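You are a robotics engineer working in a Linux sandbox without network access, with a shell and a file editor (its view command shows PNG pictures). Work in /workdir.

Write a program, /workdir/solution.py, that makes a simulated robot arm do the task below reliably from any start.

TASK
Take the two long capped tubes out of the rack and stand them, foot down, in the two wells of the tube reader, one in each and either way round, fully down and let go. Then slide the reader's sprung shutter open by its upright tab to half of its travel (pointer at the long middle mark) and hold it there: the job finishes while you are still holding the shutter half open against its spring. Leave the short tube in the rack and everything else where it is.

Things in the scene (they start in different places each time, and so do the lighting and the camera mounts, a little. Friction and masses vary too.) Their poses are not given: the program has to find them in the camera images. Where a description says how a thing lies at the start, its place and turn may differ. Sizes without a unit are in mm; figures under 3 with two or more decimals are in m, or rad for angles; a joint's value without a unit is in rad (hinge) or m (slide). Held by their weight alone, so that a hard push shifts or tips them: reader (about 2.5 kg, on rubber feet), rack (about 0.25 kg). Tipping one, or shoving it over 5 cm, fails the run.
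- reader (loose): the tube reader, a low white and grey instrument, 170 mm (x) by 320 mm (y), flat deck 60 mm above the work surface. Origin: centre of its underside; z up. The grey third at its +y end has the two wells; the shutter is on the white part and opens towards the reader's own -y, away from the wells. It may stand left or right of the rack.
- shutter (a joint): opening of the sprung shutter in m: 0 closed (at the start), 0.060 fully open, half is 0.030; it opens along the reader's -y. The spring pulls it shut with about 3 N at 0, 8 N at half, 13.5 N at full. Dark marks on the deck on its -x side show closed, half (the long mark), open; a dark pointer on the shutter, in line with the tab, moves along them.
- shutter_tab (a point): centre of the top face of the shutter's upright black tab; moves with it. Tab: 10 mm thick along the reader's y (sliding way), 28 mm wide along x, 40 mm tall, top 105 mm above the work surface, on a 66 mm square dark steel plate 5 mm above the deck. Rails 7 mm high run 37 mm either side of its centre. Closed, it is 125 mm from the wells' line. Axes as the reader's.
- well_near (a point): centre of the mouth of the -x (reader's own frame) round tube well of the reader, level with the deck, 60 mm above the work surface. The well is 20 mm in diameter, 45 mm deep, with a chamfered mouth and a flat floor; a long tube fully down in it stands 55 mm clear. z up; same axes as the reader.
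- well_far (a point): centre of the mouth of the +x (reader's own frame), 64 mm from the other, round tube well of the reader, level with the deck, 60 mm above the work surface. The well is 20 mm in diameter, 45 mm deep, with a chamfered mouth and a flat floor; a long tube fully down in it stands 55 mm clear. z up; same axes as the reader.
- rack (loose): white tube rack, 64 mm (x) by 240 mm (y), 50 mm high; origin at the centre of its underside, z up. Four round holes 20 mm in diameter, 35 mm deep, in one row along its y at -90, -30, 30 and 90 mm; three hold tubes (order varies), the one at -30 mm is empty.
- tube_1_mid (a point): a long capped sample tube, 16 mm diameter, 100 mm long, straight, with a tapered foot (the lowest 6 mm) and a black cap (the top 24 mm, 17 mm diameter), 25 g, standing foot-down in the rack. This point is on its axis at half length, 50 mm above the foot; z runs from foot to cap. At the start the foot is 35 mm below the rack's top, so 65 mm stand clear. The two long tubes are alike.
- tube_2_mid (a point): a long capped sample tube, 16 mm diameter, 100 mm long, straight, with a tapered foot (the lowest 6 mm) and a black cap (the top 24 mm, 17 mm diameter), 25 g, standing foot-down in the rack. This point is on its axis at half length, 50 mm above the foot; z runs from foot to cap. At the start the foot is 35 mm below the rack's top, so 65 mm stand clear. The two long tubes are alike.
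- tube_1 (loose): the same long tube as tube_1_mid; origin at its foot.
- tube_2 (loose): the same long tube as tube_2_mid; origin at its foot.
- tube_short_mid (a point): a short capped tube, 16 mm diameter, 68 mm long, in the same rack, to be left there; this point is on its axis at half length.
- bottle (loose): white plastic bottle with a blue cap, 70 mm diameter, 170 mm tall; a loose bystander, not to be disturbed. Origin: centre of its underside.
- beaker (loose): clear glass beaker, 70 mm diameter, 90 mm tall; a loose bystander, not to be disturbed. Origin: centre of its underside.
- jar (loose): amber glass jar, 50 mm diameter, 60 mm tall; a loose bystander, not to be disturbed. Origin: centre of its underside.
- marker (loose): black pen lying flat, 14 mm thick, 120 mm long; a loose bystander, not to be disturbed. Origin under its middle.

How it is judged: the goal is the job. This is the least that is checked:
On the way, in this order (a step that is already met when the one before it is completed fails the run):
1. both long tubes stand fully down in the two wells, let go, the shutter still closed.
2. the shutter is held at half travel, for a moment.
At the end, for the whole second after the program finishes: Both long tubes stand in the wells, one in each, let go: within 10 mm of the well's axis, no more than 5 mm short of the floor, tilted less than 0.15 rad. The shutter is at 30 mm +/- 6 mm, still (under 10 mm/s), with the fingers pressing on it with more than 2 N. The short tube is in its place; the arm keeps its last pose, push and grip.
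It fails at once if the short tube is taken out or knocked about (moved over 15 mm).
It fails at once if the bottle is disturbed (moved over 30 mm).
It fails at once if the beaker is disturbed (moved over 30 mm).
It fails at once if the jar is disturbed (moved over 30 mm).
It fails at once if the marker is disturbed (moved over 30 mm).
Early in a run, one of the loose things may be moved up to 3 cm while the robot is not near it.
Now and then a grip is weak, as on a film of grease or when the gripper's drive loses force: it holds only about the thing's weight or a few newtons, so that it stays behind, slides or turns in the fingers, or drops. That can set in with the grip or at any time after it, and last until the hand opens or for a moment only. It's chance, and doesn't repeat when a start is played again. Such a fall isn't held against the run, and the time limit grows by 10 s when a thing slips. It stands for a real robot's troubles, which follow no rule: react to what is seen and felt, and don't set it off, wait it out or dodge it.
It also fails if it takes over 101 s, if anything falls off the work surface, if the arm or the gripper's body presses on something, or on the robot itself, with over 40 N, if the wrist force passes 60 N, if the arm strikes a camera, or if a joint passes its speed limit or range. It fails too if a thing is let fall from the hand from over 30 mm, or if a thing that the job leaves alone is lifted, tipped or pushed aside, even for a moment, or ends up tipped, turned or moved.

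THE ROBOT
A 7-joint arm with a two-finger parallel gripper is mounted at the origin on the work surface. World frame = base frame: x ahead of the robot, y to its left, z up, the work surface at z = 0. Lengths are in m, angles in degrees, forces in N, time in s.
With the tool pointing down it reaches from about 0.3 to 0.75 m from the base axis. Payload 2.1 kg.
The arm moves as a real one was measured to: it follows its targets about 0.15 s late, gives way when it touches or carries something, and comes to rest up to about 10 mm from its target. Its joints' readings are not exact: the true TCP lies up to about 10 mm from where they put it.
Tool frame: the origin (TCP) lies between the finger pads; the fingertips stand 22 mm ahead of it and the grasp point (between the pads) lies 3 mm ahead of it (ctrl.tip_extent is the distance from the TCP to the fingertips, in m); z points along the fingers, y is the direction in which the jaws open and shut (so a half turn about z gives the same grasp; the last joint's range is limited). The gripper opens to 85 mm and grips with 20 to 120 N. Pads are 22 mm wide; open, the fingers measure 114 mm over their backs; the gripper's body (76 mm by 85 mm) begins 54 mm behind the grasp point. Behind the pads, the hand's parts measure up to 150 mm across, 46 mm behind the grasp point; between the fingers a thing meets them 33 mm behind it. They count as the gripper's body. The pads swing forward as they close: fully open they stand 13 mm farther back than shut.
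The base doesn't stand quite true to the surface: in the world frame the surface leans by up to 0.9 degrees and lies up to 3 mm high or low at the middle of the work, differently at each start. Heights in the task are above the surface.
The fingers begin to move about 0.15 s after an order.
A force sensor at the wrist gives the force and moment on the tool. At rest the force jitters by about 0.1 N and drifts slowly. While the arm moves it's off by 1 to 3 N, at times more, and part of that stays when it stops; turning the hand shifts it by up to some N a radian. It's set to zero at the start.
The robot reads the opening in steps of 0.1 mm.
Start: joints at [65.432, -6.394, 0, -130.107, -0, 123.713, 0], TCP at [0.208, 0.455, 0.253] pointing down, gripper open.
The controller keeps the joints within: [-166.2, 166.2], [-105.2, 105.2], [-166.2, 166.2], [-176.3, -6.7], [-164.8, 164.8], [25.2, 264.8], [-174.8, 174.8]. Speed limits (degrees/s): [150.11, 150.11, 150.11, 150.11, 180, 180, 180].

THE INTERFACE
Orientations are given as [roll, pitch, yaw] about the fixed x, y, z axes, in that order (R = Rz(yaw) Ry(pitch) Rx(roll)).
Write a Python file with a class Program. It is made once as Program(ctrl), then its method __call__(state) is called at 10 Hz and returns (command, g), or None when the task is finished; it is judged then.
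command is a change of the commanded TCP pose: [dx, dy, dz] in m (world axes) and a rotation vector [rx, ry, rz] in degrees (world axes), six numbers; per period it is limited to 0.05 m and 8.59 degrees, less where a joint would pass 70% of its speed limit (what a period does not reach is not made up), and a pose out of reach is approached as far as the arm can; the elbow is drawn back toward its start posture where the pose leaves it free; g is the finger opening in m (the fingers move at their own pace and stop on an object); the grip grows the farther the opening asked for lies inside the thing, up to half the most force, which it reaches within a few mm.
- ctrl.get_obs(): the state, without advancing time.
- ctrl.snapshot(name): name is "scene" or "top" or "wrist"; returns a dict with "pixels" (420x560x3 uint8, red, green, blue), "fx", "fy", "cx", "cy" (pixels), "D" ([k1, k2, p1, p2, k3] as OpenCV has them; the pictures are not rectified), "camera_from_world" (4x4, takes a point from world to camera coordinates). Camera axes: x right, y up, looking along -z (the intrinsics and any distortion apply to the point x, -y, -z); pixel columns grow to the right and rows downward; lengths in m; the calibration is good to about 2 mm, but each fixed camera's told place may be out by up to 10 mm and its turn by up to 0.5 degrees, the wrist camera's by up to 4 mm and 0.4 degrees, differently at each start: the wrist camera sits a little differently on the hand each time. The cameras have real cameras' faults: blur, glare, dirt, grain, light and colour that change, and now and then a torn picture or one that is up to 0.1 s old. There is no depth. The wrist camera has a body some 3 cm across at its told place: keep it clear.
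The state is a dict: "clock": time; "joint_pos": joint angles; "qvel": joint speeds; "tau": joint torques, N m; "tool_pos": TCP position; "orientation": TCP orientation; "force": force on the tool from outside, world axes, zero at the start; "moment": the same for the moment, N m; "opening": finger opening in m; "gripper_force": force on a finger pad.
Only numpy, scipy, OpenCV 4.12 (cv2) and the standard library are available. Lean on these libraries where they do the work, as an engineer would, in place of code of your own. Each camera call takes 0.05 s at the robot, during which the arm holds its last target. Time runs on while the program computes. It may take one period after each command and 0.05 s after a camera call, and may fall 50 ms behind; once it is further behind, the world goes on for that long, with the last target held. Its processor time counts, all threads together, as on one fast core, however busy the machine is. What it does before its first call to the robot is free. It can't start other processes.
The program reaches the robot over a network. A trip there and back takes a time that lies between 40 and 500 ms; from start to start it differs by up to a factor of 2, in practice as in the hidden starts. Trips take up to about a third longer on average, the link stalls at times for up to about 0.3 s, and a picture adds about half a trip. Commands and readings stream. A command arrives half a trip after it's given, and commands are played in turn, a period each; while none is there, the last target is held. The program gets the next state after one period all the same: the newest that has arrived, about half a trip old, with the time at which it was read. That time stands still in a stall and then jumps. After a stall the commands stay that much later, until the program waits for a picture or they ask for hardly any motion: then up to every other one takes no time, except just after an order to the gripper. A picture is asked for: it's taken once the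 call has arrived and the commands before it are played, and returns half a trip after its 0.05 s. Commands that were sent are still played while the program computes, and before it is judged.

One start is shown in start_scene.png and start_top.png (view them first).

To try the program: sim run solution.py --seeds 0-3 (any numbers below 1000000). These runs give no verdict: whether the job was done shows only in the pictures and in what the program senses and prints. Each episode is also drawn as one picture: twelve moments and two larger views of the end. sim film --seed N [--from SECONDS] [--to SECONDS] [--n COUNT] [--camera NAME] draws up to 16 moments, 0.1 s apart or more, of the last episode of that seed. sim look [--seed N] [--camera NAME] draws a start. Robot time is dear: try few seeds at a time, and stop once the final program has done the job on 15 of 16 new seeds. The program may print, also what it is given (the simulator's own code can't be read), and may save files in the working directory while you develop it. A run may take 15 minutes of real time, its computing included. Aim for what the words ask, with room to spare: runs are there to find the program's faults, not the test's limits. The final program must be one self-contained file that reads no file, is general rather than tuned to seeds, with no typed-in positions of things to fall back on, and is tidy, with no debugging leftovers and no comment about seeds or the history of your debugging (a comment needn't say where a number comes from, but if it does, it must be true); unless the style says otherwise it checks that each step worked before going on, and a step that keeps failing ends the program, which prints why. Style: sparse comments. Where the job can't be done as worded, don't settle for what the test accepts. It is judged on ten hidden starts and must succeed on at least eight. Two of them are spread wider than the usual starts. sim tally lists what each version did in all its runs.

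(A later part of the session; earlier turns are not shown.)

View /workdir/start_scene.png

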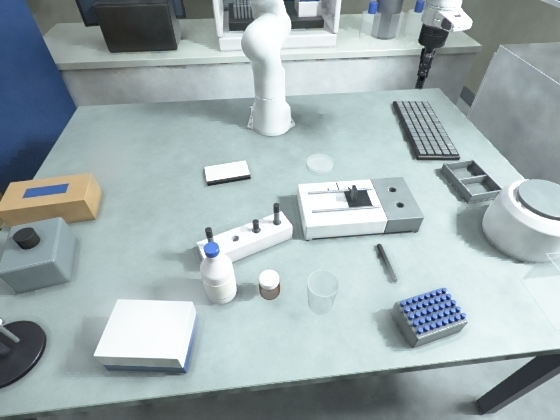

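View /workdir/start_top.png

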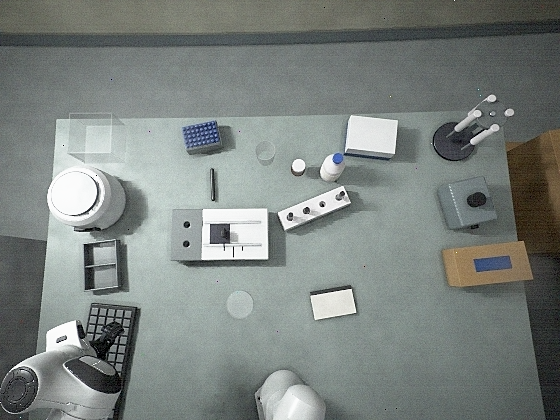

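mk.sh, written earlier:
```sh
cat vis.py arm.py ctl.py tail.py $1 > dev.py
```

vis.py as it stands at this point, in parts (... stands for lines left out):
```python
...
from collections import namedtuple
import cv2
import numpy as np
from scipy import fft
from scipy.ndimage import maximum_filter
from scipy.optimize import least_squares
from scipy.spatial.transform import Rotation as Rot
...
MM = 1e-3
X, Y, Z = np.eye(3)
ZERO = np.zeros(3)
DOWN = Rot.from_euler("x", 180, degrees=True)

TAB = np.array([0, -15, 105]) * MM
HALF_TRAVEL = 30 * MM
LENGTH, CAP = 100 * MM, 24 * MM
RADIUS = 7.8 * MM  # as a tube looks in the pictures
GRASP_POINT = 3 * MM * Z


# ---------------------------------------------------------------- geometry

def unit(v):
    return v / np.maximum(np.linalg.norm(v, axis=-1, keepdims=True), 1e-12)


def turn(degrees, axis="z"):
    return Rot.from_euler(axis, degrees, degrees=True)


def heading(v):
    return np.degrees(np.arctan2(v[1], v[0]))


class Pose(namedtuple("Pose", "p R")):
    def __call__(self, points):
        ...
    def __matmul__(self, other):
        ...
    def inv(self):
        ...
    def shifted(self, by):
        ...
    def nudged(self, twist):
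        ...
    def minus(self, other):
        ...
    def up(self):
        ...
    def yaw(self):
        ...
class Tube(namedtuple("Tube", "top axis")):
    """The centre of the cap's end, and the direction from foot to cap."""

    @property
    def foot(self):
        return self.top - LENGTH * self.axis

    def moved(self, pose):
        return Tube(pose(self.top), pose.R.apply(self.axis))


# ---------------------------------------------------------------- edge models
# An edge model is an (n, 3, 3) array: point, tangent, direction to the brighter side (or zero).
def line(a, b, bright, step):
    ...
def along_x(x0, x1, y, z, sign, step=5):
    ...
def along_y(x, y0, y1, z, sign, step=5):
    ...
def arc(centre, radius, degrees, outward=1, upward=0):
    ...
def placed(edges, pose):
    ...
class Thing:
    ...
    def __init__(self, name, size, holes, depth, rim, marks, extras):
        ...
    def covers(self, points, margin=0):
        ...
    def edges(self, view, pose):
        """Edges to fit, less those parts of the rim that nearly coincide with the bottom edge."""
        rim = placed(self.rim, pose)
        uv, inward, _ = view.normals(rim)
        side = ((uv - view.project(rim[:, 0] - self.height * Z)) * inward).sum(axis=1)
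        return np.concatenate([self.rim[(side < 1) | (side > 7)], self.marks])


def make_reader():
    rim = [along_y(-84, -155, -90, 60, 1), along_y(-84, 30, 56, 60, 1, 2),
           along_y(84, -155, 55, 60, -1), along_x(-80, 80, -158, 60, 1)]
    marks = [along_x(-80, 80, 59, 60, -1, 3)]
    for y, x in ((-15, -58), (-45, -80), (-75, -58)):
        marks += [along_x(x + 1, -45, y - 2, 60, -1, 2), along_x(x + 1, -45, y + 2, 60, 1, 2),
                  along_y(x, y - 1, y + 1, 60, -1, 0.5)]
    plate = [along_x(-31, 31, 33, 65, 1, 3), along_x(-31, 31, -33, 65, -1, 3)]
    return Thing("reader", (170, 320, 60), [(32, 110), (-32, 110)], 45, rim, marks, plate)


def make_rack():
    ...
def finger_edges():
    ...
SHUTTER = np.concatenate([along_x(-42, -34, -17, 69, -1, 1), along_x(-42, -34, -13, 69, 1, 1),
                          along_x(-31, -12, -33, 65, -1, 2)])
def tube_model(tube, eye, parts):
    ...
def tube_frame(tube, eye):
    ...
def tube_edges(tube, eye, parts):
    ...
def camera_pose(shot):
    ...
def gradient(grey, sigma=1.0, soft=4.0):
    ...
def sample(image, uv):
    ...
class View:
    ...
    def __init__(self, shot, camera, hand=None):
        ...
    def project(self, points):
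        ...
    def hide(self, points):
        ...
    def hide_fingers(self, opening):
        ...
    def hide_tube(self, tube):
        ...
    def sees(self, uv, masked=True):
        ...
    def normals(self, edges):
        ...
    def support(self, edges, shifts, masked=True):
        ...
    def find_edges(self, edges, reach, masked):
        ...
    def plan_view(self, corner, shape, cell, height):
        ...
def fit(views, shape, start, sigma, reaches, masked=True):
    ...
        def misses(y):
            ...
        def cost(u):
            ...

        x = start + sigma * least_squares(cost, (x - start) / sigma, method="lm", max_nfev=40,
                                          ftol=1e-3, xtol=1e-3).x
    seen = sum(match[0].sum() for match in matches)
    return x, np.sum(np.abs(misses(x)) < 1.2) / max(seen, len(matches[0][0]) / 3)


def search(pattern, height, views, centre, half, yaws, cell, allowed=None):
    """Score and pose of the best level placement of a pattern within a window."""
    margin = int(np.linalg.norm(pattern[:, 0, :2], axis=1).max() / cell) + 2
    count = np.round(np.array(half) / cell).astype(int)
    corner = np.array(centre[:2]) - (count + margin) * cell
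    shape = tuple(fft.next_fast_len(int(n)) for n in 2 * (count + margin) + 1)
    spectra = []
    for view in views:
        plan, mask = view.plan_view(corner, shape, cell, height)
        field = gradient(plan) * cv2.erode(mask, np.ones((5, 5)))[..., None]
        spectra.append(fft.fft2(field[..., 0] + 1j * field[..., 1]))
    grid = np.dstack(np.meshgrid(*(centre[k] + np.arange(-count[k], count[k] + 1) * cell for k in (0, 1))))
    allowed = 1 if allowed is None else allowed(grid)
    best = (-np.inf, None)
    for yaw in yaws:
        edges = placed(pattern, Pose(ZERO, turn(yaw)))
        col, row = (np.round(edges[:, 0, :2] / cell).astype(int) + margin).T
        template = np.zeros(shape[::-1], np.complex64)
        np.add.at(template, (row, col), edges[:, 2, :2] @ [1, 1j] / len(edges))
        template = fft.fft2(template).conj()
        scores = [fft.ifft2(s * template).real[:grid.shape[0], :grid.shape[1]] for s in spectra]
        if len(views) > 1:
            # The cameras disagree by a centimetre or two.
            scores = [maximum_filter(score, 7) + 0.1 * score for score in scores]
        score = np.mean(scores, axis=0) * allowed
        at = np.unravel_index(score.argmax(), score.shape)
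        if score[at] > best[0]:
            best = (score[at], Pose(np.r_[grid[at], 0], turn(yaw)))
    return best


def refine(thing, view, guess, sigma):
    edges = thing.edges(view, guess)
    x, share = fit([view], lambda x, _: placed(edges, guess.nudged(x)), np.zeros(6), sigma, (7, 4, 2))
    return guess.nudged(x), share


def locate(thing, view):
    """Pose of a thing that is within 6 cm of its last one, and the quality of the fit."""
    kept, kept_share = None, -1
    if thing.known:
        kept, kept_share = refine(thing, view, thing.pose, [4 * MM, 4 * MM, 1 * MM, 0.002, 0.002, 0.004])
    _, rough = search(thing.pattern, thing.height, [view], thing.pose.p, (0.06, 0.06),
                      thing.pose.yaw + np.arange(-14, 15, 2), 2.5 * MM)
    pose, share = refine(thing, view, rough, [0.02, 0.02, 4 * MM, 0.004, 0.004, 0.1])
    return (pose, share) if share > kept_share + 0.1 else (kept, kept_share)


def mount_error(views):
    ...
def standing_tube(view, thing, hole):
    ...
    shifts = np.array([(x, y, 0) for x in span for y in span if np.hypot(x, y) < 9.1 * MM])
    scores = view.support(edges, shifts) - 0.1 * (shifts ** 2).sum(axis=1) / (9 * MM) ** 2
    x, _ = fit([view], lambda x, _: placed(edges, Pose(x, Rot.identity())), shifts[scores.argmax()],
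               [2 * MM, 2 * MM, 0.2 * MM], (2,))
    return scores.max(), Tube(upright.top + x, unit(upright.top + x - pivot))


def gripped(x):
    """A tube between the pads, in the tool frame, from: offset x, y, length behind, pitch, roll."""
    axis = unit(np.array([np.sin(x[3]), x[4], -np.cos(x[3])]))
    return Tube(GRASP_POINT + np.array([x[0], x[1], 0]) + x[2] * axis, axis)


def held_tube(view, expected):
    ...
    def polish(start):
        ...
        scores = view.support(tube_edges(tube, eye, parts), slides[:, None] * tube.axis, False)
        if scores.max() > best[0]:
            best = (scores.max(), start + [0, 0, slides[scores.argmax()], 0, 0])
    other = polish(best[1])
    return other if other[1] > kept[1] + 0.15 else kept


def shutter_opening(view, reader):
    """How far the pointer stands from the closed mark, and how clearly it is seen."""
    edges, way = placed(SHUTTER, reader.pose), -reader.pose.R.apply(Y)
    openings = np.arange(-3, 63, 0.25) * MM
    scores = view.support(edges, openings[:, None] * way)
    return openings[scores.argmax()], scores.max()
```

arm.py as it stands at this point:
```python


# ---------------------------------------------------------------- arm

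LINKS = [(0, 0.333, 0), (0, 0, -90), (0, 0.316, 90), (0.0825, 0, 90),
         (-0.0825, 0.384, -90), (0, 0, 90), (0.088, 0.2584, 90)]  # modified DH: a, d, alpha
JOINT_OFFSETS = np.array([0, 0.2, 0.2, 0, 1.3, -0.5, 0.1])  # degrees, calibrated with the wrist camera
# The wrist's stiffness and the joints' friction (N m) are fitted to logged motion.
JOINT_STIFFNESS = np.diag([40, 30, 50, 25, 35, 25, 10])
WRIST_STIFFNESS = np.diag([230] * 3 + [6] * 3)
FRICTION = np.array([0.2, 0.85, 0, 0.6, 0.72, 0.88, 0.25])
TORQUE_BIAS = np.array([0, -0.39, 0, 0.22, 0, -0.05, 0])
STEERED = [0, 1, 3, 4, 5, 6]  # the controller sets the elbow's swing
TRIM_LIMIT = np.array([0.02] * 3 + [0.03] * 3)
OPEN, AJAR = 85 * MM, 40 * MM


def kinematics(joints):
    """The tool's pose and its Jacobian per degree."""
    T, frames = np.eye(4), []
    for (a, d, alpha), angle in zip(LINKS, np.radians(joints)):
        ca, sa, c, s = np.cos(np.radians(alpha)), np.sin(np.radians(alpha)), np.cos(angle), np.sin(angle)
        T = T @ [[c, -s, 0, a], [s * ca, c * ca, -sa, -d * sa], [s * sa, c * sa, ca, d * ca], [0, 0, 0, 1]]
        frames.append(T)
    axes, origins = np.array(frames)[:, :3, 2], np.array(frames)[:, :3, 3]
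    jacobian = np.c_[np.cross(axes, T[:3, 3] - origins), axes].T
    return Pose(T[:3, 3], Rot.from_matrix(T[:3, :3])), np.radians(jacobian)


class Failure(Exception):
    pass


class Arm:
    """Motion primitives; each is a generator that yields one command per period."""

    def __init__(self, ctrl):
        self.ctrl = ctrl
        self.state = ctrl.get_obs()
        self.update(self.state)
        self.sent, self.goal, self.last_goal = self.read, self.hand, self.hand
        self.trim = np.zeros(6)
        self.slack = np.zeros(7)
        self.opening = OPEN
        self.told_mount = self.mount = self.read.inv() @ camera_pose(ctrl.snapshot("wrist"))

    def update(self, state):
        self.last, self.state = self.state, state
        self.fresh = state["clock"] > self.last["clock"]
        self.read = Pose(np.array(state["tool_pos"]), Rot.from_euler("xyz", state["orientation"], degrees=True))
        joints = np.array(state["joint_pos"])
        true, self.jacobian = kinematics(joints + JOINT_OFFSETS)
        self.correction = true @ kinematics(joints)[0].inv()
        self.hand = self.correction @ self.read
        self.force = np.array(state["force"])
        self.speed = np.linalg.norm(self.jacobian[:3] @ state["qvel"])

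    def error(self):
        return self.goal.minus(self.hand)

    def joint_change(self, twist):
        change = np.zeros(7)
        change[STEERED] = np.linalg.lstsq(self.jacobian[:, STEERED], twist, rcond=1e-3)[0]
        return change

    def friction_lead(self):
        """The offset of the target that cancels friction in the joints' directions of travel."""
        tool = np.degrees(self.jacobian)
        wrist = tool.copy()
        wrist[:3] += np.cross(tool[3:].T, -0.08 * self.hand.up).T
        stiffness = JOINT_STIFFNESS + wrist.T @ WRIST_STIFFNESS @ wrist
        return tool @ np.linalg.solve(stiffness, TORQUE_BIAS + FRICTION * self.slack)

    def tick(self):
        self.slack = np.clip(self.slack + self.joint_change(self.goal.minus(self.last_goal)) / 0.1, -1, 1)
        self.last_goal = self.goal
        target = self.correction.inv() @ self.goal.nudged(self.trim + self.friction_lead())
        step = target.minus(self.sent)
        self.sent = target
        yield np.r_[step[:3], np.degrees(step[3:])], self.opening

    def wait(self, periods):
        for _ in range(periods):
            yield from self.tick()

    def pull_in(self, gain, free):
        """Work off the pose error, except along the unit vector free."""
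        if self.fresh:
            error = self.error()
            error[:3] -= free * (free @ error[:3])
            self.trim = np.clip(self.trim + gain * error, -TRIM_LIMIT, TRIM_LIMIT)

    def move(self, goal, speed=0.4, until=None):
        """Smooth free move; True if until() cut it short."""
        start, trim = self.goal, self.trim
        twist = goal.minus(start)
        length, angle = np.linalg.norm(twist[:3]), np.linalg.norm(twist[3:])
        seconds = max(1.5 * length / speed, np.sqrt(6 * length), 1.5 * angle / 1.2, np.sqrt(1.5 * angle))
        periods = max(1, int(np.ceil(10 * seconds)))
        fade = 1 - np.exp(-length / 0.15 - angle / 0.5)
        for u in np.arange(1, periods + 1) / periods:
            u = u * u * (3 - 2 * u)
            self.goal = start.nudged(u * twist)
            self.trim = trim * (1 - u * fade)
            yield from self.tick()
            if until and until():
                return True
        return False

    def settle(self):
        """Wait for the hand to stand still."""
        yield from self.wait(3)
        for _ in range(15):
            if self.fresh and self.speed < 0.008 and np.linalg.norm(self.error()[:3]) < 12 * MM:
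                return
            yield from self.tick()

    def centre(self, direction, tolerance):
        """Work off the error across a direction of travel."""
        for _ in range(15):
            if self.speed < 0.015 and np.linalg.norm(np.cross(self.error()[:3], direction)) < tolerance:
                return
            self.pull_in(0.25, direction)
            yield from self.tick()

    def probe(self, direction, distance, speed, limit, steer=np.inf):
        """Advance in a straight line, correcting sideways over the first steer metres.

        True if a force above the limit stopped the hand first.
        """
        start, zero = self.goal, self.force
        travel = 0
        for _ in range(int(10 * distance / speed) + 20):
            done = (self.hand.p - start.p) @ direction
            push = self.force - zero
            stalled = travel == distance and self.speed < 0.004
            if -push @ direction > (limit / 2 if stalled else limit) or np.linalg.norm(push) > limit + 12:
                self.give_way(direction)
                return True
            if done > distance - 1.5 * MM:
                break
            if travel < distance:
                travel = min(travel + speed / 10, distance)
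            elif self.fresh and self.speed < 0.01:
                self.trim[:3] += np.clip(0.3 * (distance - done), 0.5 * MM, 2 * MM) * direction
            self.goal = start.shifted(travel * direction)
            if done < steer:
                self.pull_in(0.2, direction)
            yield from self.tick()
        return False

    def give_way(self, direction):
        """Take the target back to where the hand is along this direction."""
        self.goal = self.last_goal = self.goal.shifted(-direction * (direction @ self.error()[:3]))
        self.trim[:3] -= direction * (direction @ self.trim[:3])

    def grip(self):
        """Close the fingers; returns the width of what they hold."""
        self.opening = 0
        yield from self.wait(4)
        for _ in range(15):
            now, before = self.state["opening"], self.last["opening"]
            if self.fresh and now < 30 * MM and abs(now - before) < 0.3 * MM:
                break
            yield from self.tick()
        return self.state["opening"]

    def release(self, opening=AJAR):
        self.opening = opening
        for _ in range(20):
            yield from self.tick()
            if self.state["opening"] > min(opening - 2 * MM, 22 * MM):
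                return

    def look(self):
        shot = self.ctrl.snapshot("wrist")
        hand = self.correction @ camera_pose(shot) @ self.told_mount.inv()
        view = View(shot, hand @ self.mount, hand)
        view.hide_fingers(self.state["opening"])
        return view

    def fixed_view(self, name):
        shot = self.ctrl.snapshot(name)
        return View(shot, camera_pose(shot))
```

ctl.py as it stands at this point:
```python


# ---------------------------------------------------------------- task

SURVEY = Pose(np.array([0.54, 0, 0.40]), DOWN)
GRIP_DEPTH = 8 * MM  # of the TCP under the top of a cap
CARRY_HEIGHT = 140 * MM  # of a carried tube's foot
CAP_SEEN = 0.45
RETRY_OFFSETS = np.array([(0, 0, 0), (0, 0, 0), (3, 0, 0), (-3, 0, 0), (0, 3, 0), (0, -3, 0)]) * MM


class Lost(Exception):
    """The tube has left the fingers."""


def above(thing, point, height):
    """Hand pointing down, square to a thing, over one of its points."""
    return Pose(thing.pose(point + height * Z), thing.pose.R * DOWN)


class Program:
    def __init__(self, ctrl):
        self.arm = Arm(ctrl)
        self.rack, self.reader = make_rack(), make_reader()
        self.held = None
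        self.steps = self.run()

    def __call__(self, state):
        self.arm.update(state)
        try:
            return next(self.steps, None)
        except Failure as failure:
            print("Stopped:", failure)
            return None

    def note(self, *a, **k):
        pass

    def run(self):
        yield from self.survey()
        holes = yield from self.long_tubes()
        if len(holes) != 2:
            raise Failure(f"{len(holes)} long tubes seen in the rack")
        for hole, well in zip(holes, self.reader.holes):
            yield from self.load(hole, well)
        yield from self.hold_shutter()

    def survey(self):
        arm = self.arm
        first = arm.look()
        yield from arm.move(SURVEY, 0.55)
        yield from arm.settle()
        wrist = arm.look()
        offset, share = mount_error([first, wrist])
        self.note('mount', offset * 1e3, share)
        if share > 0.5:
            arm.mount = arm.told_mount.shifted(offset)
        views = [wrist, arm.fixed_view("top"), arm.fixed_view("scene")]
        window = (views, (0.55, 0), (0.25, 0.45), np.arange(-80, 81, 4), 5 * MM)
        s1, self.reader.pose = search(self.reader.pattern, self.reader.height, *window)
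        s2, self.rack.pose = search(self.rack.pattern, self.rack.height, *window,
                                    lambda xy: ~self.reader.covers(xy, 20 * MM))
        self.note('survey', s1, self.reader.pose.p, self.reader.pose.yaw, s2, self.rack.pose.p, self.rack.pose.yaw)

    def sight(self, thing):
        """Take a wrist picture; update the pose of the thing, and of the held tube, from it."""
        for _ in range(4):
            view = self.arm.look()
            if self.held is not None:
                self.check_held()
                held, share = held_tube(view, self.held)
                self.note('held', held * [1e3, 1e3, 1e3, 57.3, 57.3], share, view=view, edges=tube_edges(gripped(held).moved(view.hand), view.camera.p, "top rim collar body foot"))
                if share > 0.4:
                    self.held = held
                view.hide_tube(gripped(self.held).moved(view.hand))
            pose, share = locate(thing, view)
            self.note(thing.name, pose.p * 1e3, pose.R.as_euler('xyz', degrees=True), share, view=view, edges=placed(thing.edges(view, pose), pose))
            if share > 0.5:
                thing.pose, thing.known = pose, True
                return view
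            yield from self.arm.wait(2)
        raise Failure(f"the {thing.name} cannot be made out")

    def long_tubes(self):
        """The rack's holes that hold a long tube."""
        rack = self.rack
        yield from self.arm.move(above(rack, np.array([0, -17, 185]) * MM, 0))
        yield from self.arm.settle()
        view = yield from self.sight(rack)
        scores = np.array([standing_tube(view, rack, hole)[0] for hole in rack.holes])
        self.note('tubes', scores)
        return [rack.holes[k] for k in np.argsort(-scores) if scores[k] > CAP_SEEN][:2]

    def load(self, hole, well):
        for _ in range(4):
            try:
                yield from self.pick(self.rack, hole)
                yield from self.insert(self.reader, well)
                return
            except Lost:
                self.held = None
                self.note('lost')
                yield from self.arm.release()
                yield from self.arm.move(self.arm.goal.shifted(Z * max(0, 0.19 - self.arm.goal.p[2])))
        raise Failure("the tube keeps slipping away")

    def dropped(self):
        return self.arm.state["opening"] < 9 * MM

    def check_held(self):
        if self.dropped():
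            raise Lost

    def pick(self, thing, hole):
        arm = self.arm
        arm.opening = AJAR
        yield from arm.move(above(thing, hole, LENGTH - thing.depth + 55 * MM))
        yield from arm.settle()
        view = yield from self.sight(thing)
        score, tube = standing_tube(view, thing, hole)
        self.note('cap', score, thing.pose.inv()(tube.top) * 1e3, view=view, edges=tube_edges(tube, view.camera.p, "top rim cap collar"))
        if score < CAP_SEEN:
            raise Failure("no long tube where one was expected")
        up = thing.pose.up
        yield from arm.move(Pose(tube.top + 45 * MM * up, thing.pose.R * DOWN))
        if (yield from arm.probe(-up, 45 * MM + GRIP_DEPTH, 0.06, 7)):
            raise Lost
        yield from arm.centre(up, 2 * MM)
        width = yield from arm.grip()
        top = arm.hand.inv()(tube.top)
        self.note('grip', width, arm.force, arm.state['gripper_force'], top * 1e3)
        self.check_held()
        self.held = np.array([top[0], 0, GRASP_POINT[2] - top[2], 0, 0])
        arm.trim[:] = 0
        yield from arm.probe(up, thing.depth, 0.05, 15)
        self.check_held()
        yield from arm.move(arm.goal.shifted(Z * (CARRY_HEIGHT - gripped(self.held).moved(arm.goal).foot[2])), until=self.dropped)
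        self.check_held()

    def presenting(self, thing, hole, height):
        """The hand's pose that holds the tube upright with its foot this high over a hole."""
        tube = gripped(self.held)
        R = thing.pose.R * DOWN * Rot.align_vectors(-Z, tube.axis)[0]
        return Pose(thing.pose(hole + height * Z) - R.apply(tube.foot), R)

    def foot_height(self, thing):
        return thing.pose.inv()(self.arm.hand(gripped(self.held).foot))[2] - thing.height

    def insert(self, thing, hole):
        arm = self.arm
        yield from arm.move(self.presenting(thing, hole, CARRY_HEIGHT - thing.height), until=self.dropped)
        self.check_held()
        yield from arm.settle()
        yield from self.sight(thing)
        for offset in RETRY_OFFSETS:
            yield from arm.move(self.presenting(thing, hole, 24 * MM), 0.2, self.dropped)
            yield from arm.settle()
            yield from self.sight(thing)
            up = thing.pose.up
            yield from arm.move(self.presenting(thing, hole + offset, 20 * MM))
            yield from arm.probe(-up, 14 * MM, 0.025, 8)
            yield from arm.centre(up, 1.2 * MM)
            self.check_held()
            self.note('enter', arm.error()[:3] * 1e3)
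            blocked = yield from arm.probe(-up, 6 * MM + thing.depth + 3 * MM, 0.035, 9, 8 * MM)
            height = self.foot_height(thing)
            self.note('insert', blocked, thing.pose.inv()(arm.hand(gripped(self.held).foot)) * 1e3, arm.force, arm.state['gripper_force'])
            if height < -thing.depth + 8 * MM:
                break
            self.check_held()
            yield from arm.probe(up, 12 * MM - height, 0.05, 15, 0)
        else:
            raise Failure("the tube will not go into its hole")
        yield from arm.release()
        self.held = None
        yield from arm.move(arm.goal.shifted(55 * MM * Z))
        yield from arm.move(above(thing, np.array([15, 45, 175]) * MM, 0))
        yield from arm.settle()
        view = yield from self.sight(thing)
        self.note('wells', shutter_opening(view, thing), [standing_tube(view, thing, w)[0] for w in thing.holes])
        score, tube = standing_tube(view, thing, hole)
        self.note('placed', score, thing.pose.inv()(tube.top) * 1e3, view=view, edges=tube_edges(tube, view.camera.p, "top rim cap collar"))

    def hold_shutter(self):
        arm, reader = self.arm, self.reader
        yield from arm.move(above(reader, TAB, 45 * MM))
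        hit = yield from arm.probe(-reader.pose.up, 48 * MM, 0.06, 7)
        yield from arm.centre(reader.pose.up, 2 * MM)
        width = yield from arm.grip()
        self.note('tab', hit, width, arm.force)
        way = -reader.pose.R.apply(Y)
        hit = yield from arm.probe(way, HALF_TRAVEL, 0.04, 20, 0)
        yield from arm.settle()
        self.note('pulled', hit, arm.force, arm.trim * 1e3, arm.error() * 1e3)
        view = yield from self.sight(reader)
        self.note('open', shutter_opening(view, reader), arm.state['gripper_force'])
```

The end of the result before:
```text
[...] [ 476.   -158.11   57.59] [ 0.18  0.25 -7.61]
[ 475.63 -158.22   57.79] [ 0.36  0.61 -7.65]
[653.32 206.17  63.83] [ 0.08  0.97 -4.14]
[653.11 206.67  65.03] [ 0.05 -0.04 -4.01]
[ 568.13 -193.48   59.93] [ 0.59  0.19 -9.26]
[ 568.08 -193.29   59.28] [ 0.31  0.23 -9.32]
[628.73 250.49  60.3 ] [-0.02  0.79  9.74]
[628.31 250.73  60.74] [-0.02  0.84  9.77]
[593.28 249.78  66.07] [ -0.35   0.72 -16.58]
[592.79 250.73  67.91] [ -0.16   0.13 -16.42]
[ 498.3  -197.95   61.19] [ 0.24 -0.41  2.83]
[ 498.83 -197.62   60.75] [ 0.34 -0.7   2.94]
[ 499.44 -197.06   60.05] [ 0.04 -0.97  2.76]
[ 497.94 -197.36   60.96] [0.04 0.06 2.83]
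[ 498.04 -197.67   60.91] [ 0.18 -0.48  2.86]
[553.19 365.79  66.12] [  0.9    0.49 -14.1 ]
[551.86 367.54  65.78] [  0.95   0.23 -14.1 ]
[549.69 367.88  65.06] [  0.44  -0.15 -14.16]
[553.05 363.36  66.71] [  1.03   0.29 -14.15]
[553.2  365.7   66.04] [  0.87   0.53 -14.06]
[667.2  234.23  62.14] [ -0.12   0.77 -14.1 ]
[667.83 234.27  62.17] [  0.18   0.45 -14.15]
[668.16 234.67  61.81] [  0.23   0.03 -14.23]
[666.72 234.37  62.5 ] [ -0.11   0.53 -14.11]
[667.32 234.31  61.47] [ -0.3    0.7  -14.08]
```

```bash
cd /workdir; python3 - <<'E'
s=open('vis.py').read()
s=s.replace("along_y(84, -155, 55, 60, -1), along_x(-80, 80, -158, 60, 1)]","along_y(83.4, -155, 55, 60, -1), along_x(-80, 80, -157.3, 60, 1)]")
s=s.replace("((-15, -58), (-45, -80), (-75, -58))","((-15, -55.8), (-45, -77.8), (-75, -55.8))").replace("x + 1, -45, y","x + 1, -44, y")
s=s.replace("(side < 1) | (side > 7)","(side < -1.5) | (side > 7)")
s=s.replace("""    def moved(self, pose):""","""    def below_top(self, distance):
        return self.top - distance * self.axis

    def moved(self, pose):""")
s=s.replace("        return self.top - LENGTH * self.axis","        return self.below_top(LENGTH)")
a=s.index("def gripped");b=s.index("def shutter_opening")
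s=s[:a]+'''def slipped(tube, x):
    """A tube in the tool frame after: shift across, towards a pad and lengthwise, pitch, roll."""
    across = unit(np.cross(Y, tube.axis))
    axis = unit(np.cos(x[3]) * tube.axis + np.sin(x[3]) * across + x[4] * Y)
    return Tube(tube.below_top(CAP / 2) + x[0] * across + x[1] * Y + (CAP / 2 + x[2]) * axis, axis)


def held_tube(view, expected):
    """Where a held tube now lies in the tool frame, and the quality of the fit."""
    eye, parts = view.camera.p, "top rim collar body foot"

    def polish(start):
        model = tube_model(start.moved(view.hand), eye, parts)
        x, share = fit([view], lambda x, _: placed(model, tube_frame(slipped(start, x).moved(view.hand), eye)),
                       np.zeros(5), [0.7 * MM, 1 * MM, 2 * MM, 0.03, 0.02], (4, 2), False)
        return slipped(start, x), share

    kept = polish(expected)
    if kept[1] > 0.8:
        return kept
    best = (-np.inf, None)
    slides = np.arange(-28, 29) * MM
    for pitch in np.radians(np.arange(-48, 49, 1.5)):
        tube = slipped(expected, [0, 0, 0, pitch, 0]).moved(view.hand)
        scores = view.support(tube_edges(tube, eye, parts), slides[:, None] * tube.axis, False)
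        if scores.max() > best[0]:
            best = (scores.max(), slipped(expected, [0, 0, slides[scores.argmax()], pitch, 0]))
    other = polish(best[1])
    return other if other[1] > kept[1] + 0.15 else kept


def cap_contrast(view, tube):
    """How much darker the cap's end of a tube is than its body (log ratio)."""
    side = tube_frame(tube, view.camera.p).R.apply(Y)
    cap, body = (np.median(sample(view.grey, view.project(
        tube.below_top(np.array(span)[:, None, None] * MM) + np.arange(-5, 6)[:, None] * MM * side)))
        for span in (range(4, 21, 2), range(30, 61, 3)))
    return np.log((body + 8) / (cap + 8))


def tube_score(view, tube):
    """Evidence that a free tube is here: a dark cap on a paler body, with the right outline."""
    groups = [view.support(tube_edges(tube, view.camera.p, parts), ZERO[None])[0]
              for parts in ("top cap", "collar", "body foot")]
    return np.mean(groups) * np.clip(cap_contrast(view, tube) / 0.35, 0, 1)


def fit_free_tube(views, guess, slack=1.0):
    """Refine a tube that is seen whole; slack scales how far its height and slope may change."""
    side = unit(np.cross(Z, guess.axis))
    rise = np.cross(guess.axis, side)
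    sight = unit(views[-1].camera.p - guess.top)
    models = {view: tube_model(guess, view.camera.p, "top cap collar body foot") for view in views}

    def tube(x):
        axis = unit(guess.axis + x[3] * side + x[4] * rise)
        return Tube(guess.below_top(CAP) + [x[0], x[1], 0] + x[2] * sight + CAP * axis, axis)

    x, _ = fit(views, lambda x, view: placed(models[view], tube_frame(tube(x), view.camera.p)), np.zeros(5),
               [4 * MM, 4 * MM, 1.5 * MM * slack, 0.1, 0.02 * slack], (5, 3, 2))
    return tube(x)


def fallen_tube(view, centre, half, things):
    """Look for a tube lying on the surface or on top of a thing: a score, and the tube."""
    outline = np.concatenate([along_x(-48, -28, 8, 0, 1, 2), along_x(-48, -28, -8, 0, -1, 2),
                              along_y(-50, -6, 6, 0, -1, 1), along_y(-26, -6, 6, 0, 1, 0.6),
                              along_x(-22, 42, 8, 0, 0, 3), along_x(-22, 42, -8, 0, 0, 3)])
    levels = [(RADIUS, lambda xy: ~np.any([thing.covers(xy, -20 * MM) for thing in things], axis=0))]
    levels += [(thing.pose.p[2] + thing.height + RADIUS, lambda xy, thing=thing: thing.covers(xy, 10 * MM))
               for thing in things]
    best = (0, None)
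    for height, allowed in levels:
        pattern = placed(outline, Pose(height * Z, turn(0)))
        for _, pose in search(pattern, height, [view], centre, (half, half), np.arange(0, 360, 6), 2 * MM,
                              allowed, count=5):
            tube = fit_free_tube([view], Tube(pose(height * Z - LENGTH / 2 * X), -pose.R.apply(X)), 3)
            score = tube_score(view, tube)
            if score > best[0]:
                best = (score, tube)
    return best


'''+s[b:]
a=s.index("def search(");b=s.index("def refine(")
s=s[:a]+'''def search(pattern, height, views, centre, half, yaws, cell, allowed=None, count=1):
    """Scores and poses of the best level placements of a pattern within a window."""
    margin = int(np.linalg.norm(pattern[:, 0, :2], axis=1).max() / cell) + 2
    cells = np.round(np.array(half) / cell).astype(int)
    grid = np.dstack(np.meshgrid(*(centre[k] + np.arange(-cells[k], cells[k] + 1) * cell for k in (0, 1))))
    allowed = np.ones(grid.shape[:2], bool) if allowed is None else allowed(grid)
    if not allowed.any():
        return []
    shape = tuple(fft.next_fast_len(int(n)) for n in 2 * (cells + margin) + 1)
    # Directions are complex numbers; squared, they match edges of either polarity.
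    signed = pattern[:, 2].any(axis=1)
    powers = (1,) if signed.all() else (1, 2)
    spectra = []
    for view in views:
        plan, mask = view.plan_view(grid[0, 0] - margin * cell, shape, cell, height)
        field = gradient(plan) * cv2.erode(mask, np.ones((5, 5)))[..., None]
        spectra.append([fft.fft2((field[..., 0] + 1j * field[..., 1]) ** n) for n in powers])
    best, best_yaw = np.zeros(grid.shape[:2]), np.zeros(grid.shape[:2])
    for yaw in yaws:
        edges = placed(pattern, Pose(ZERO, turn(yaw)))
        col, row = (np.round(edges[:, 0, :2] / cell).astype(int) + margin).T
        weights = (edges[:, 2, :2] @ [1, 1j], ~signed * (edges[:, 1, :2] @ [1j, -1]) ** 2)
        templates = np.zeros((len(powers), *shape[::-1]), np.complex64)
        for template, weight in zip(templates, weights):
            np.add.at(template, (row, col), weight / len(edges))
        templates = fft.fft2(templates).conj()
        scores = [fft.ifft2((templates * s).sum(axis=0)).real[:grid.shape[0], :grid.shape[1]] for s in spectra]
        if len(views) > 1:
            # The cameras disagree by a centimetre or two.
            scores = [maximum_filter(score, 7) + 0.1 * score for score in scores]
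        score = np.mean(scores, axis=0) * allowed
        best_yaw[score > best] = yaw
        best = np.maximum(best, score)
    peaks = np.argwhere(best == maximum_filter(best, 7))
    peaks = peaks[np.argsort(-best[tuple(peaks.T)])[:count]]
    return [(best[row, col], Pose(np.r_[grid[row, col], 0], turn(best_yaw[row, col]))) for row, col in peaks]


'''+s[b:]
s=s.replace("""thing.pose.yaw + np.arange(-14, 15, 2), 2.5 * MM)""","""thing.pose.yaw + np.arange(-14, 15, 2), 2.5 * MM)[0]""")
s=s.replace("""def heading(v):""","""def wrap(degrees):
    return (degrees + 180) % 360 - 180


def heading(v):""")
s=s.replace("GRASP_POINT = 3 * MM * Z\n","")
open('vis.py','w').write(s)

s=open('arm.py').read()
s=s.replace("""        length, angle = np""","""        last_joint = self.state["joint_pos"][6] - np.degrees(twist[5]) + heading(goal.p) - heading(start.p)
        if abs(twist[5]) > 0.6 and abs(last_joint) > 185:
            twist[3:] *= 1 - 2 * np.pi / np.linalg.norm(twist[3:])  # the long way round
        length, angle = np""").replace("1.5 * angle / 1.2","1.5 * angle / 1.35")
a=s.index("    def settle");b=s.index("    def centre")
s=s[:a]+'''    def settle(self):
        """Wait for the hand to stand still near its goal."""
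        yield from self.wait(3)
        for period in range(30):
            error = self.error()
            near = np.linalg.norm(error[:3]) < 12 * MM and np.linalg.norm(error[3:]) < 0.05
            if self.fresh and self.speed < 0.008:
                if near:
                    return
                if period >= 7 and np.linalg.norm(self.force) < 8:
                    # The controller dropped part of the motion: go on from where the hand is.
                    goal, self.sent = self.goal, self.read
                    self.goal = self.last_goal = self.hand
                    yield from self.move(goal)
                    yield from self.wait(7)
                    return
            yield from self.tick()

'''+s[b:]
s=s.replace("""    def give_way(""",'''    def drag(self, direction, distance, press, zero):
        """Move a gripped slider, pressing down on it and yielding sideways; zero is the free force."""
        start, begin = self.goal, self.hand.p
        path = [0] * 4
        for _ in range(60):
            load = self.force - zero
            excess = load - press * Z
            if not self.firm() or abs(load @ direction) > 22:
                return
            miss = path[-4] - (self.hand.p - begin) @ direction
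            if path[-4] == distance and abs(miss) < 1 * MM and self.speed < 0.004:
                return
            if self.fresh:
                self.trim[:3] += 0.25 * MM * (excess - direction * (excess @ direction)) + 0.2 * miss * direction
                self.trim[:3] = np.clip(self.trim[:3], -0.045, 0.045)
            step = 3 * MM if load[2] > press / 3 or len(path) > 14 else 0
            path.append(distance if abs(distance - path[-1]) <= step else path[-1] + np.sign(distance) * step)
            self.goal = start.shifted(path[-1] * direction)
            yield from self.tick()

    def give_way(''')
s=s.replace("""    def release(""",'''    def empty(self):
        return self.state["opening"] < 6 * MM

    def firm(self):
        return not self.empty() and self.state["gripper_force"] > 25

    def release(''')
s=s.replace("            if self.state[\"opening\"] > min(opening - 2 * MM, 22 * MM):","            if self.state[\"opening\"] > 24 * MM:")
s=s.replace("OPEN, AJAR = 85 * MM, 40 * MM","OPEN, AJAR, NARROW = 85 * MM, 40 * MM, 30 * MM")
s=s.replace("now < 30 * MM","now < 24 * MM")
open('arm.py','w').write(s)
E
cat > ctl.py <<'E'


# ---------------------------------------------------------------- task

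SURVEY = Pose(np.array([0.54, 0, 0.40]), DOWN)
RACK_VIEW, READER_VIEW = np.array([(0, -17, 185), (10, 0, 190)]) * MM  # places of the TCP
LAY_DOWN = np.array([-35, 78, 68]) * MM  # a free strip of the reader's deck
GRIP_DEPTH = 7 * MM  # of the TCP under the top of a cap
CARRY_HEIGHT = 140 * MM  # of a carried tube's foot
SAFE_HEIGHT = 200 * MM
SLANT = 45  # degrees between the fingers and a tube that is taken up to be stood on end
SHUTTER_PRESS = 15  # N; without it the spring can drag the reader along
CAP_SEEN, TUBE_SEEN = 0.55, 0.4
RETRY_OFFSETS = np.array([(0, 0, 0), (0, 0, 0), (3, 0, 0), (-3, 0, 0), (0, 3, 0), (0, -3, 0)]) * MM


class Lost(Exception):
    """The tube is not, or no longer, in the fingers."""


def above(thing, point, height=0):
    """Hand pointing down, square to a thing, over one of its points."""
    return Pose(thing.pose(point + height * Z), thing.pose.R * DOWN)


class Program:
    def __init__(self, ctrl):
        self.arm = Arm(ctrl)
        self.tip = ctrl.tip_extent
        self.rack, self.reader = make_rack(), make_reader()
        self.waiting = []  # the rack's holes with a long tube in them
        self.filled = [False, False]
        self.held = None  # in the tool frame
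        self.last_seen = None
        self.steps = self.run()

    def __call__(self, state):
        self.arm.update(state)
        try:
            return next(self.steps, None)
        except Failure as failure:
            print("Stopped:", failure)
            return None

    def note(self, *a, **k):
        pass

    def run(self):
        yield from self.survey()
        yield from self.inspect_rack()
        if len(self.waiting) < 2:
            raise Failure("two long tubes cannot be made out in the rack")
        for _ in range(8):
            try:
                if sum(self.filled) + len(self.waiting) < 2:
                    yield from self.pick_fallen()
                else:
                    yield from self.pick(self.waiting[0])
                yield from self.insert(self.reader.holes[self.filled.index(False)])
                yield from self.inspect_wells()
            except Lost:
                yield from self.take_stock()
            if all(self.filled):
                yield from self.hold_shutter()
                return
        raise Failure("the tubes keep slipping away")

    # -------- looking

    def survey(self):
        """Find the rack and the reader roughly, and calibrate the wrist camera on the fingers."""
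        arm, reader, rack = self.arm, self.reader, self.rack
        first = arm.look()
        yield from arm.move(SURVEY, 0.55)
        yield from arm.settle()
        wrist = arm.look()
        offset, share = mount_error([first, wrist])
        self.note('mount', offset * 1e3, share)
        if share > 0.5:
            arm.mount = arm.told_mount.shifted(offset)
        views = [wrist, arm.fixed_view("top"), arm.fixed_view("scene")]
        window = (views, (0.55, 0), (0.25, 0.45), np.arange(-80, 81, 4), 5 * MM)
        s1, reader.pose = search(reader.pattern, reader.height, *window)[0]
        s2, rack.pose = search(rack.pattern, rack.height, *window, lambda xy: ~reader.covers(xy, 20 * MM))[0]
        self.note('survey', s1, reader.pose.p, reader.pose.yaw, s2, rack.pose.p, rack.pose.yaw)

    def sight(self, thing):
        """Take a wrist picture; update the pose of the thing, and of the held tube, from it."""
        yield from self.arm.settle()
        for _ in range(4):
            view = self.arm.look()
            if self.held is not None:
                self.check_held()
                held, share = held_tube(view, self.held)
                self.note('held', held.top * 1e3, held.foot * 1e3, share, view=view, edges=tube_edges(held.moved(view.hand), view.camera.p, "top rim collar body foot"))
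                if share > 0.4:
                    self.held = held
                view.hide_tube(self.held.moved(view.hand))
            pose, share = locate(thing, view)
            self.note(thing.name, pose.p * 1e3, pose.R.as_euler('xyz', degrees=True), share, view=view, edges=placed(thing.edges(view, pose), pose))
            if share > 0.5:
                thing.pose, thing.known = pose, True
                return view
            yield from self.arm.wait(2)
        raise Failure(f"the {thing.name} cannot be made out")

    def inspect(self, thing, viewpoint, expected):
        """For each hole of a thing, the evidence for a long tube; looks again if there are too few."""
        for shift in (ZERO, np.array([10, 20, 10]) * MM):
            yield from self.arm.move(above(thing, viewpoint + shift))
            view = yield from self.sight(thing)
            scores = np.array([standing_tube(view, thing, hole)[0] for hole in thing.holes])
            self.note('tubes', scores)
            if np.sum(scores > CAP_SEEN) >= expected:
                break
        return scores

    def inspect_rack(self, expected=2):
        scores = yield from self.inspect(self.rack, RACK_VIEW, expected)
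        best = np.argsort(-scores)[:2 - sum(self.filled)]
        self.waiting = [self.rack.holes[k] for k in best if scores[k] > CAP_SEEN]

    def inspect_wells(self, added=1):
        scores = yield from self.inspect(self.reader, READER_VIEW, sum(self.filled) + added)
        self.filled = list(scores > CAP_SEEN)

    def take_stock(self):
        """After losing a tube, see whether it stands in a hole close by."""
        arm = self.arm
        self.note('lost', self.last_seen)
        self.held = None
        yield from arm.release()
        yield from self.rise()
        for thing, inspect in ((self.rack, self.inspect_rack), (self.reader, self.inspect_wells)):
            if np.linalg.norm((thing.pose(thing.holes) - self.last_seen)[:, :2], axis=1).min() < 30 * MM:
                yield from inspect(0)

    # -------- tubes

    def rise(self):
        yield from self.arm.move(self.arm.goal.shifted(Z * max(0, SAFE_HEIGHT - self.arm.goal.p[2])))

    def check_held(self):
        if self.arm.empty():
            raise Lost
        self.last_seen = self.arm.hand(self.held.foot)

    def carry(self, goal, speed=0.4):
        yield from self.arm.move(goal, speed, self.check_held)

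    def close_on(self, tube):
        """Grip a tube and note where it lies in the hand."""
        yield from self.arm.grip()
        top, axis = tube.moved(self.arm.hand.inv())
        self.note('grip', self.arm.state['opening'], self.arm.force, self.arm.state['gripper_force'], top * 1e3, axis)
        self.held = Tube(top * [1, 0, 1], unit(axis * [1, 0, 1]))
        self.check_held()

    def lift_off(self, up, distance):
        """Start to lift the gripped tube; if the grip gives, set it down again."""
        arm, start = self.arm, self.arm.goal
        arm.trim[:] = 0
        if arm.firm():
            yield from arm.probe(up, distance, 0.05, 15)
        self.check_held()
        if not arm.firm():
            yield from arm.move(start)
            yield from arm.wait(3)
            raise Lost

    def pick(self, hole):
        arm, rack = self.arm, self.rack
        arm.opening = AJAR
        yield from arm.move(above(rack, hole, LENGTH - rack.depth + 55 * MM))
        view = yield from self.sight(rack)
        score, tube = standing_tube(view, rack, hole)
        self.note('cap', score, rack.pose.inv()(tube.top) * 1e3, view=view, edges=tube_edges(tube, view.camera.p, "top rim cap collar"))
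        self.last_seen, up = tube.top, rack.pose.up
        if score < 0.8 * CAP_SEEN:
            raise Lost
        yield from arm.move(Pose(tube.top + 45 * MM * up, rack.pose.R * DOWN))
        if (yield from arm.probe(-up, 45 * MM + GRIP_DEPTH, 0.06, 7)):
            raise Lost
        yield from arm.centre(up, 2 * MM)
        yield from self.close_on(tube)
        self.waiting.pop(0)
        yield from self.lift_off(up, 25 * MM)
        yield from self.carry(arm.goal.shifted(Z * (CARRY_HEIGHT - arm.goal(self.held.foot)[2])))

    def presenting(self, well, height):
        """The hand's pose that holds the tube upright with its foot this high over a well."""
        reader = self.reader.pose
        # A slanted hand leans towards the robot's base.
        facing = heading(reader(well)) - reader.yaw if self.held.axis[0] > 0.35 else 0
        R = reader.R * turn(facing) * DOWN * Rot.align_vectors(-Z, self.held.axis)[0]
        return Pose(reader(well + height * Z) - R.apply(self.held.foot), R)

    def insert(self, well):
        arm, reader = self.arm, self.reader
        yield from self.carry(self.presenting(well, CARRY_HEIGHT - reader.height))
        yield from self.sight(reader)
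        for offset in RETRY_OFFSETS:
            yield from self.carry(self.presenting(well, 24 * MM), 0.2)
            yield from self.sight(reader)
            up = reader.pose.up
            yield from self.carry(self.presenting(well + offset, 20 * MM))
            yield from arm.probe(-up, 13 * MM, 0.025, 8)
            yield from arm.centre(up, 1.2 * MM)
            self.check_held()
            self.note('enter', arm.error()[:3] * 1e3)
            blocked = yield from arm.probe(-up, reader.depth + 10 * MM, 0.035, 9, 8 * MM)
            height = (arm.hand(self.held.foot) - reader.pose(well)) @ up
            self.note('insert', blocked, reader.pose.inv()(arm.hand(self.held.foot)) * 1e3, arm.force, arm.state['gripper_force'])
            self.check_held()
            if height < 10 * MM - reader.depth:
                break
            yield from arm.probe(up, 10 * MM - height, 0.05, 15, 0)
        else:
            raise Failure("the tube will not go into its well")
        yield from arm.release()
        self.held = None
        yield from arm.move(arm.goal.shifted(55 * MM * Z))

    # -------- a fallen tube

    def look_for_fallen(self, centre, half):
        view = self.arm.look()
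        standing = [(self.reader, well, LENGTH) for well, full in zip(self.reader.holes, self.filled) if full]
        standing += [(self.rack, hole, LENGTH) for hole in self.waiting]
        for thing, hole, length in standing:
            view.hide_tube(Tube(thing.pose(hole + (length - thing.depth) * Z), thing.pose.up))
        score, tube = fallen_tube(view, centre, half, (self.rack, self.reader))
        self.note('fallen', score, None if tube is None else (tube.top * 1e3, tube.axis), view=view, edges=None if tube is None else tube_edges(tube, view.camera.p, "top cap collar body foot"))
        return tube if score > TUBE_SEEN else None

    def find_fallen(self):
        arm = self.arm
        arm.opening = OPEN
        for shift in ((0, 0), (-0.15, 0), (0.12, 0), (0, 0.2), (0, -0.2)):
            centre = np.clip(self.last_seen[:2] + shift, (0.35, -0.4), (0.68, 0.4))
            yield from arm.move(Pose(np.r_[centre, 0.3] + 0.02 * X, DOWN))
            yield from arm.settle()
            tube = self.look_for_fallen(centre, 0.2)
            if tube is not None:
                return tube
        raise Failure("the dropped tube cannot be found")

    def study(self, tube, R):
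        """Measure a lying tube from close by, with the hand turned to R."""
        middle = tube.below_top(LENGTH / 2)
        yield from self.arm.move(Pose(middle + R.apply([15 * MM, 0, -120 * MM]), R))
        yield from self.arm.settle()
        tube = self.look_for_fallen(middle, 0.06)
        if tube is None:
            raise Lost
        self.last_seen = tube.below_top(LENGTH / 2)
        return tube

    def pinch(self, tube, point, R, corner):
        """Come down on a lying tube until the pads' lowest corner is beside and just under a point."""
        arm = self.arm
        arm.opening = NARROW
        yield from arm.move(Pose(point + 35 * MM * Z - R.apply(corner), R))
        yield from arm.settle()
        if (yield from arm.probe(-Z, 35 * MM + RADIUS + 2 * MM, 0.03, 5)):
            if (arm.hand(corner) - point)[2] > -2 * MM:
                raise Lost
        yield from arm.move(arm.goal.shifted(1.5 * MM * Z))
        yield from arm.wait(2)
        yield from self.close_on(tube)
        yield from self.lift_off(Z, 10 * MM)

    def pick_fallen(self):
        """Lay the tube on the deck with its cap towards the robot, then take it there at a slant."""
        arm, reader = self.arm, self.reader
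        tube = yield from self.find_fallen()

        def square_to(tube):
            radial = heading(tube.top)
            return turn(radial + wrap(2 * (heading(tube.axis) - radial)) / 2) * DOWN

        tube = yield from self.study(tube, square_to(tube))
        yield from self.pinch(tube, tube.below_top(LENGTH / 2), square_to(tube), self.tip * Z)
        yield from self.carry(arm.goal.shifted(Z * (0.16 - arm.goal.p[2])))

        # The last joint cannot turn the camera straight away from the base.
        radial = heading(reader.pose(LAY_DOWN))
        skew = wrap(reader.pose.yaw - radial)
        footward = turn(radial + np.copysign(max(abs(skew), 22), skew))
        R = footward * DOWN if self.held.axis[0] < 0 else footward * turn(180) * DOWN
        R = R * Rot.align_vectors(np.sign(self.held.axis[0]) * X, self.held.axis)[0]
        middle = self.held.below_top(LENGTH / 2)
        yield from self.carry(Pose(reader.pose(LAY_DOWN + 75 * MM * Z) - R.apply(middle), R))
        yield from self.carry(arm.goal.shifted(-55 * MM * Z))
        yield from arm.settle()
        yield from arm.probe(-Z, 30 * MM, 0.03, 5)
        tube = self.held.moved(arm.hand)
        self.check_held()
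        yield from arm.release(NARROW)
        self.held = None
        yield from self.rise()

        def facing_foot(tube):
            return turn(heading(tube.axis)) * DOWN

        yield from arm.move(Pose(arm.goal.p, facing_foot(tube)))
        tube = yield from self.study(tube, facing_foot(tube) * turn(-SLANT, "y"))
        R = facing_foot(tube) * turn(-SLANT, "y")
        yield from self.pinch(tube, tube.below_top(CAP / 2), R, np.array([10 * MM, 0, self.tip - 1 * MM]))
        yield from self.carry(arm.goal.shifted(60 * MM * Z))
        yield from self.carry(Pose(arm.goal.p + 80 * MM * Z, facing_foot(tube)))
        yield from self.carry(Pose(arm.goal.p, turn(radial) * DOWN))

    # -------- the shutter

    def hold_shutter(self):
        arm, reader = self.arm, self.reader
        for _ in range(3):
            up, way = reader.pose.up, -reader.pose.R.apply(Y)
            yield from arm.move(above(reader, TAB, 45 * MM))
            yield from arm.wait(2)
            blocked = yield from arm.probe(-up, 48 * MM, 0.06, 7)
            if not blocked:
                yield from arm.centre(up, 2 * MM)
                zero = arm.force
                yield from arm.grip()
                self.note('tab', arm.state['opening'], arm.force)
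                closed, opening = arm.hand, 0
                for _ in range(5):
                    yield from arm.drag(way, HALF_TRAVEL - opening, SHUTTER_PRESS, zero)
                    self.note('pulled', arm.force - zero, arm.trim * 1e3, arm.error() * 1e3)
                    if not arm.firm():
                        break
                    view = self.arm.look()
                    reader.pose = locate(reader, view)[0]
                    opening, clarity = shutter_opening(view, reader)
                    self.note('open', opening, clarity, (arm.hand.p - closed.p) @ way, reader.pose.p * 1e3, view=view, edges=placed(reader.marks, reader.pose))
                    if clarity < 0.4:
                        opening = (arm.hand.p - closed.p) @ way
                    yield from arm.wait(1)
                    if abs(opening - HALF_TRAVEL) < 2 * MM and arm.firm():
                        return
                arm.trim[:] = 0
                yield from arm.move(closed, 0.05)
                yield from arm.wait(4)
                yield from arm.release()
            yield from arm.move(arm.goal.shifted(55 * MM * Z))
            yield from self.inspect_wells(0)
        raise Failure("the shutter cannot be held at half travel")
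E
cat > drop.py <<'E'

_Q=Program
class Program(_Q):
    """dev only: opens the fingers for a moment while carrying"""
    def __init__(s,c):
        super().__init__(c); r=np.random.default_rng(); s.u=r.uniform(.05,1); s.which=r.integers(2); s.n=0; s.done=False; print('drop at',s.u,s.which)
    def __call__(s,st):
        r=super().__call__(st)
        if r is not None and not s.done and s.held is not None and sum(s.filled)==s.which:
            if not hasattr(s,'p0'): s.p0=s.arm.goal.p
            w=s.reader.pose(s.reader.holes[s.which]);D=np.linalg.norm((w-s.p0)[:2]);d=np.linalg.norm((s.arm.goal.p-s.p0)[:2])
            if d>s.u*D*.97: s.done=True; s.n=3; print('DROP',st['clock'])
        if s.n>0 and r is not None: s.n-=1; r=(r[0],.019)
        return r
E
sh mk.sh drop.py; sim run dev.py --seeds 20-23 > o.txt; cut -c1-170 o.txt
```

```text
seed 20: stopped at 0.18 s: the program stopped with an error, or used up its computing time (0.18 s)
  peaks (forces smoothed over 0.04 s; joint_speed as a share of its limit): {'wrist_N': 0.04, 'joint_speed': 0.0}
  printed:
    Traceback (most recent call last):
      File "/workdir/dev.py", line 1091, in __init__
        super().__init__(c); r=np.random.default_rng(); s.u=r.uniform(.05,1); s.which=r.integers(2); s.n=0; s.done=False; print('drop at',s.u,s.which)
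        ~~~~~~~~~~~~~~~~^^^
      File "/workdir/dev.py", line 1072, in __init__
        super().__init__(s.spy)
        ~~~~~~~~~~~~~~~~^^^^^^^
      File "/workdir/dev.py", line 739, in __init__
        self.tip = ctrl.tip_extent
                   ^^^^^^^^^^^^^^^
    AttributeError: 'Spy' object has no attribute 'tip_extent'
    id 220378.80_60
seed 21: stopped at 0.18 s: the program stopped with an error, or used up its computing time (0.18 s)
  peaks (forces smoothed over 0.04 s; joint_speed as a share of its limit): {'wrist_N': 0.04, 'joint_speed': 0.0}
  printed:
    Traceback (most recent call last):
      File "/workdir/dev.py", line 1091, in __init__
        super().__init__(c); r=np.random.default_rng(); s.u=r.uniform(.05,1); s.which=r.integers(2); s.n=0; s.done=False; print('drop at',s.u,s.which)
        ~~~~~~~~~~~~~~~~^^^
      File "/workdir/dev.py", line 1072, in __init__
        super().__init__(s.spy)
        ~~~~~~~~~~~~~~~~^^^^^^^
      File "/workdir/dev.py", line 739, in __init__
        self.tip = ctrl.tip_extent
                   ^^^^^^^^^^^^^^^
    AttributeError: 'Spy' object has no attribute 'tip_extent'
    id 220378.58_78
seed 22: stopped at 0.25 s: the program stopped with an error, or used up its computing time (0.25 s)
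  peaks (forces smoothed over 0.04 s; joint_speed as a share of its limit): {'wrist_N': 0.03, 'joint_speed': 0.0}
  printed:
    Traceback (most recent call last):
      File "/workdir/dev.py", line 1091, in __init__
        super().__init__(c); r=np.random.default_rng(); s.u=r.uniform(.05,1); s.which=r.integers(2); s.n=0; s.done=False; print('drop at',s.u,s.which)
        ~~~~~~~~~~~~~~~~^^^
      File "/workdir/dev.py", line 1072, in __init__
        super().__init__(s.spy)
        ~~~~~~~~~~~~~~~~^^^^^^^
      File "/workdir/dev.py", line 739, in __init__
        self.tip = ctrl.tip_extent
                   ^^^^^^^^^^^^^^^
    AttributeError: 'Spy' object has no attribute 'tip_extent'
    id 220378.58_54
seed 23: stopped at 0.18 s: the program stopped with an error, or used up its computing time (0.18 s)
  peaks (forces smoothed over 0.04 s; joint_speed as a share of its limit): {'wrist_N': 0.04, 'joint_speed': 0.0}
  printed:
    Traceback (most recent call last):
      File "/workdir/dev.py", line 1091, in __init__
        super().__init__(c); r=np.random.default_rng(); s.u=r.uniform(.05,1); s.which=r.integers(2); s.n=0; s.done=False; print('drop at',s.u,s.which)
        ~~~~~~~~~~~~~~~~^^^
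      File "/workdir/dev.py", line 1072, in __init__
        super().__init__(s.spy)
        ~~~~~~~~~~~~~~~~^^^^^^^
      File "/workdir/dev.py", line 739, in __init__
        self.tip = ctrl.tip_extent
                   ^^^^^^^^^^^^^^^
    AttributeError: 'Spy' object has no attribute 'tip_extent'
    id 220378.58_97
4 run
```

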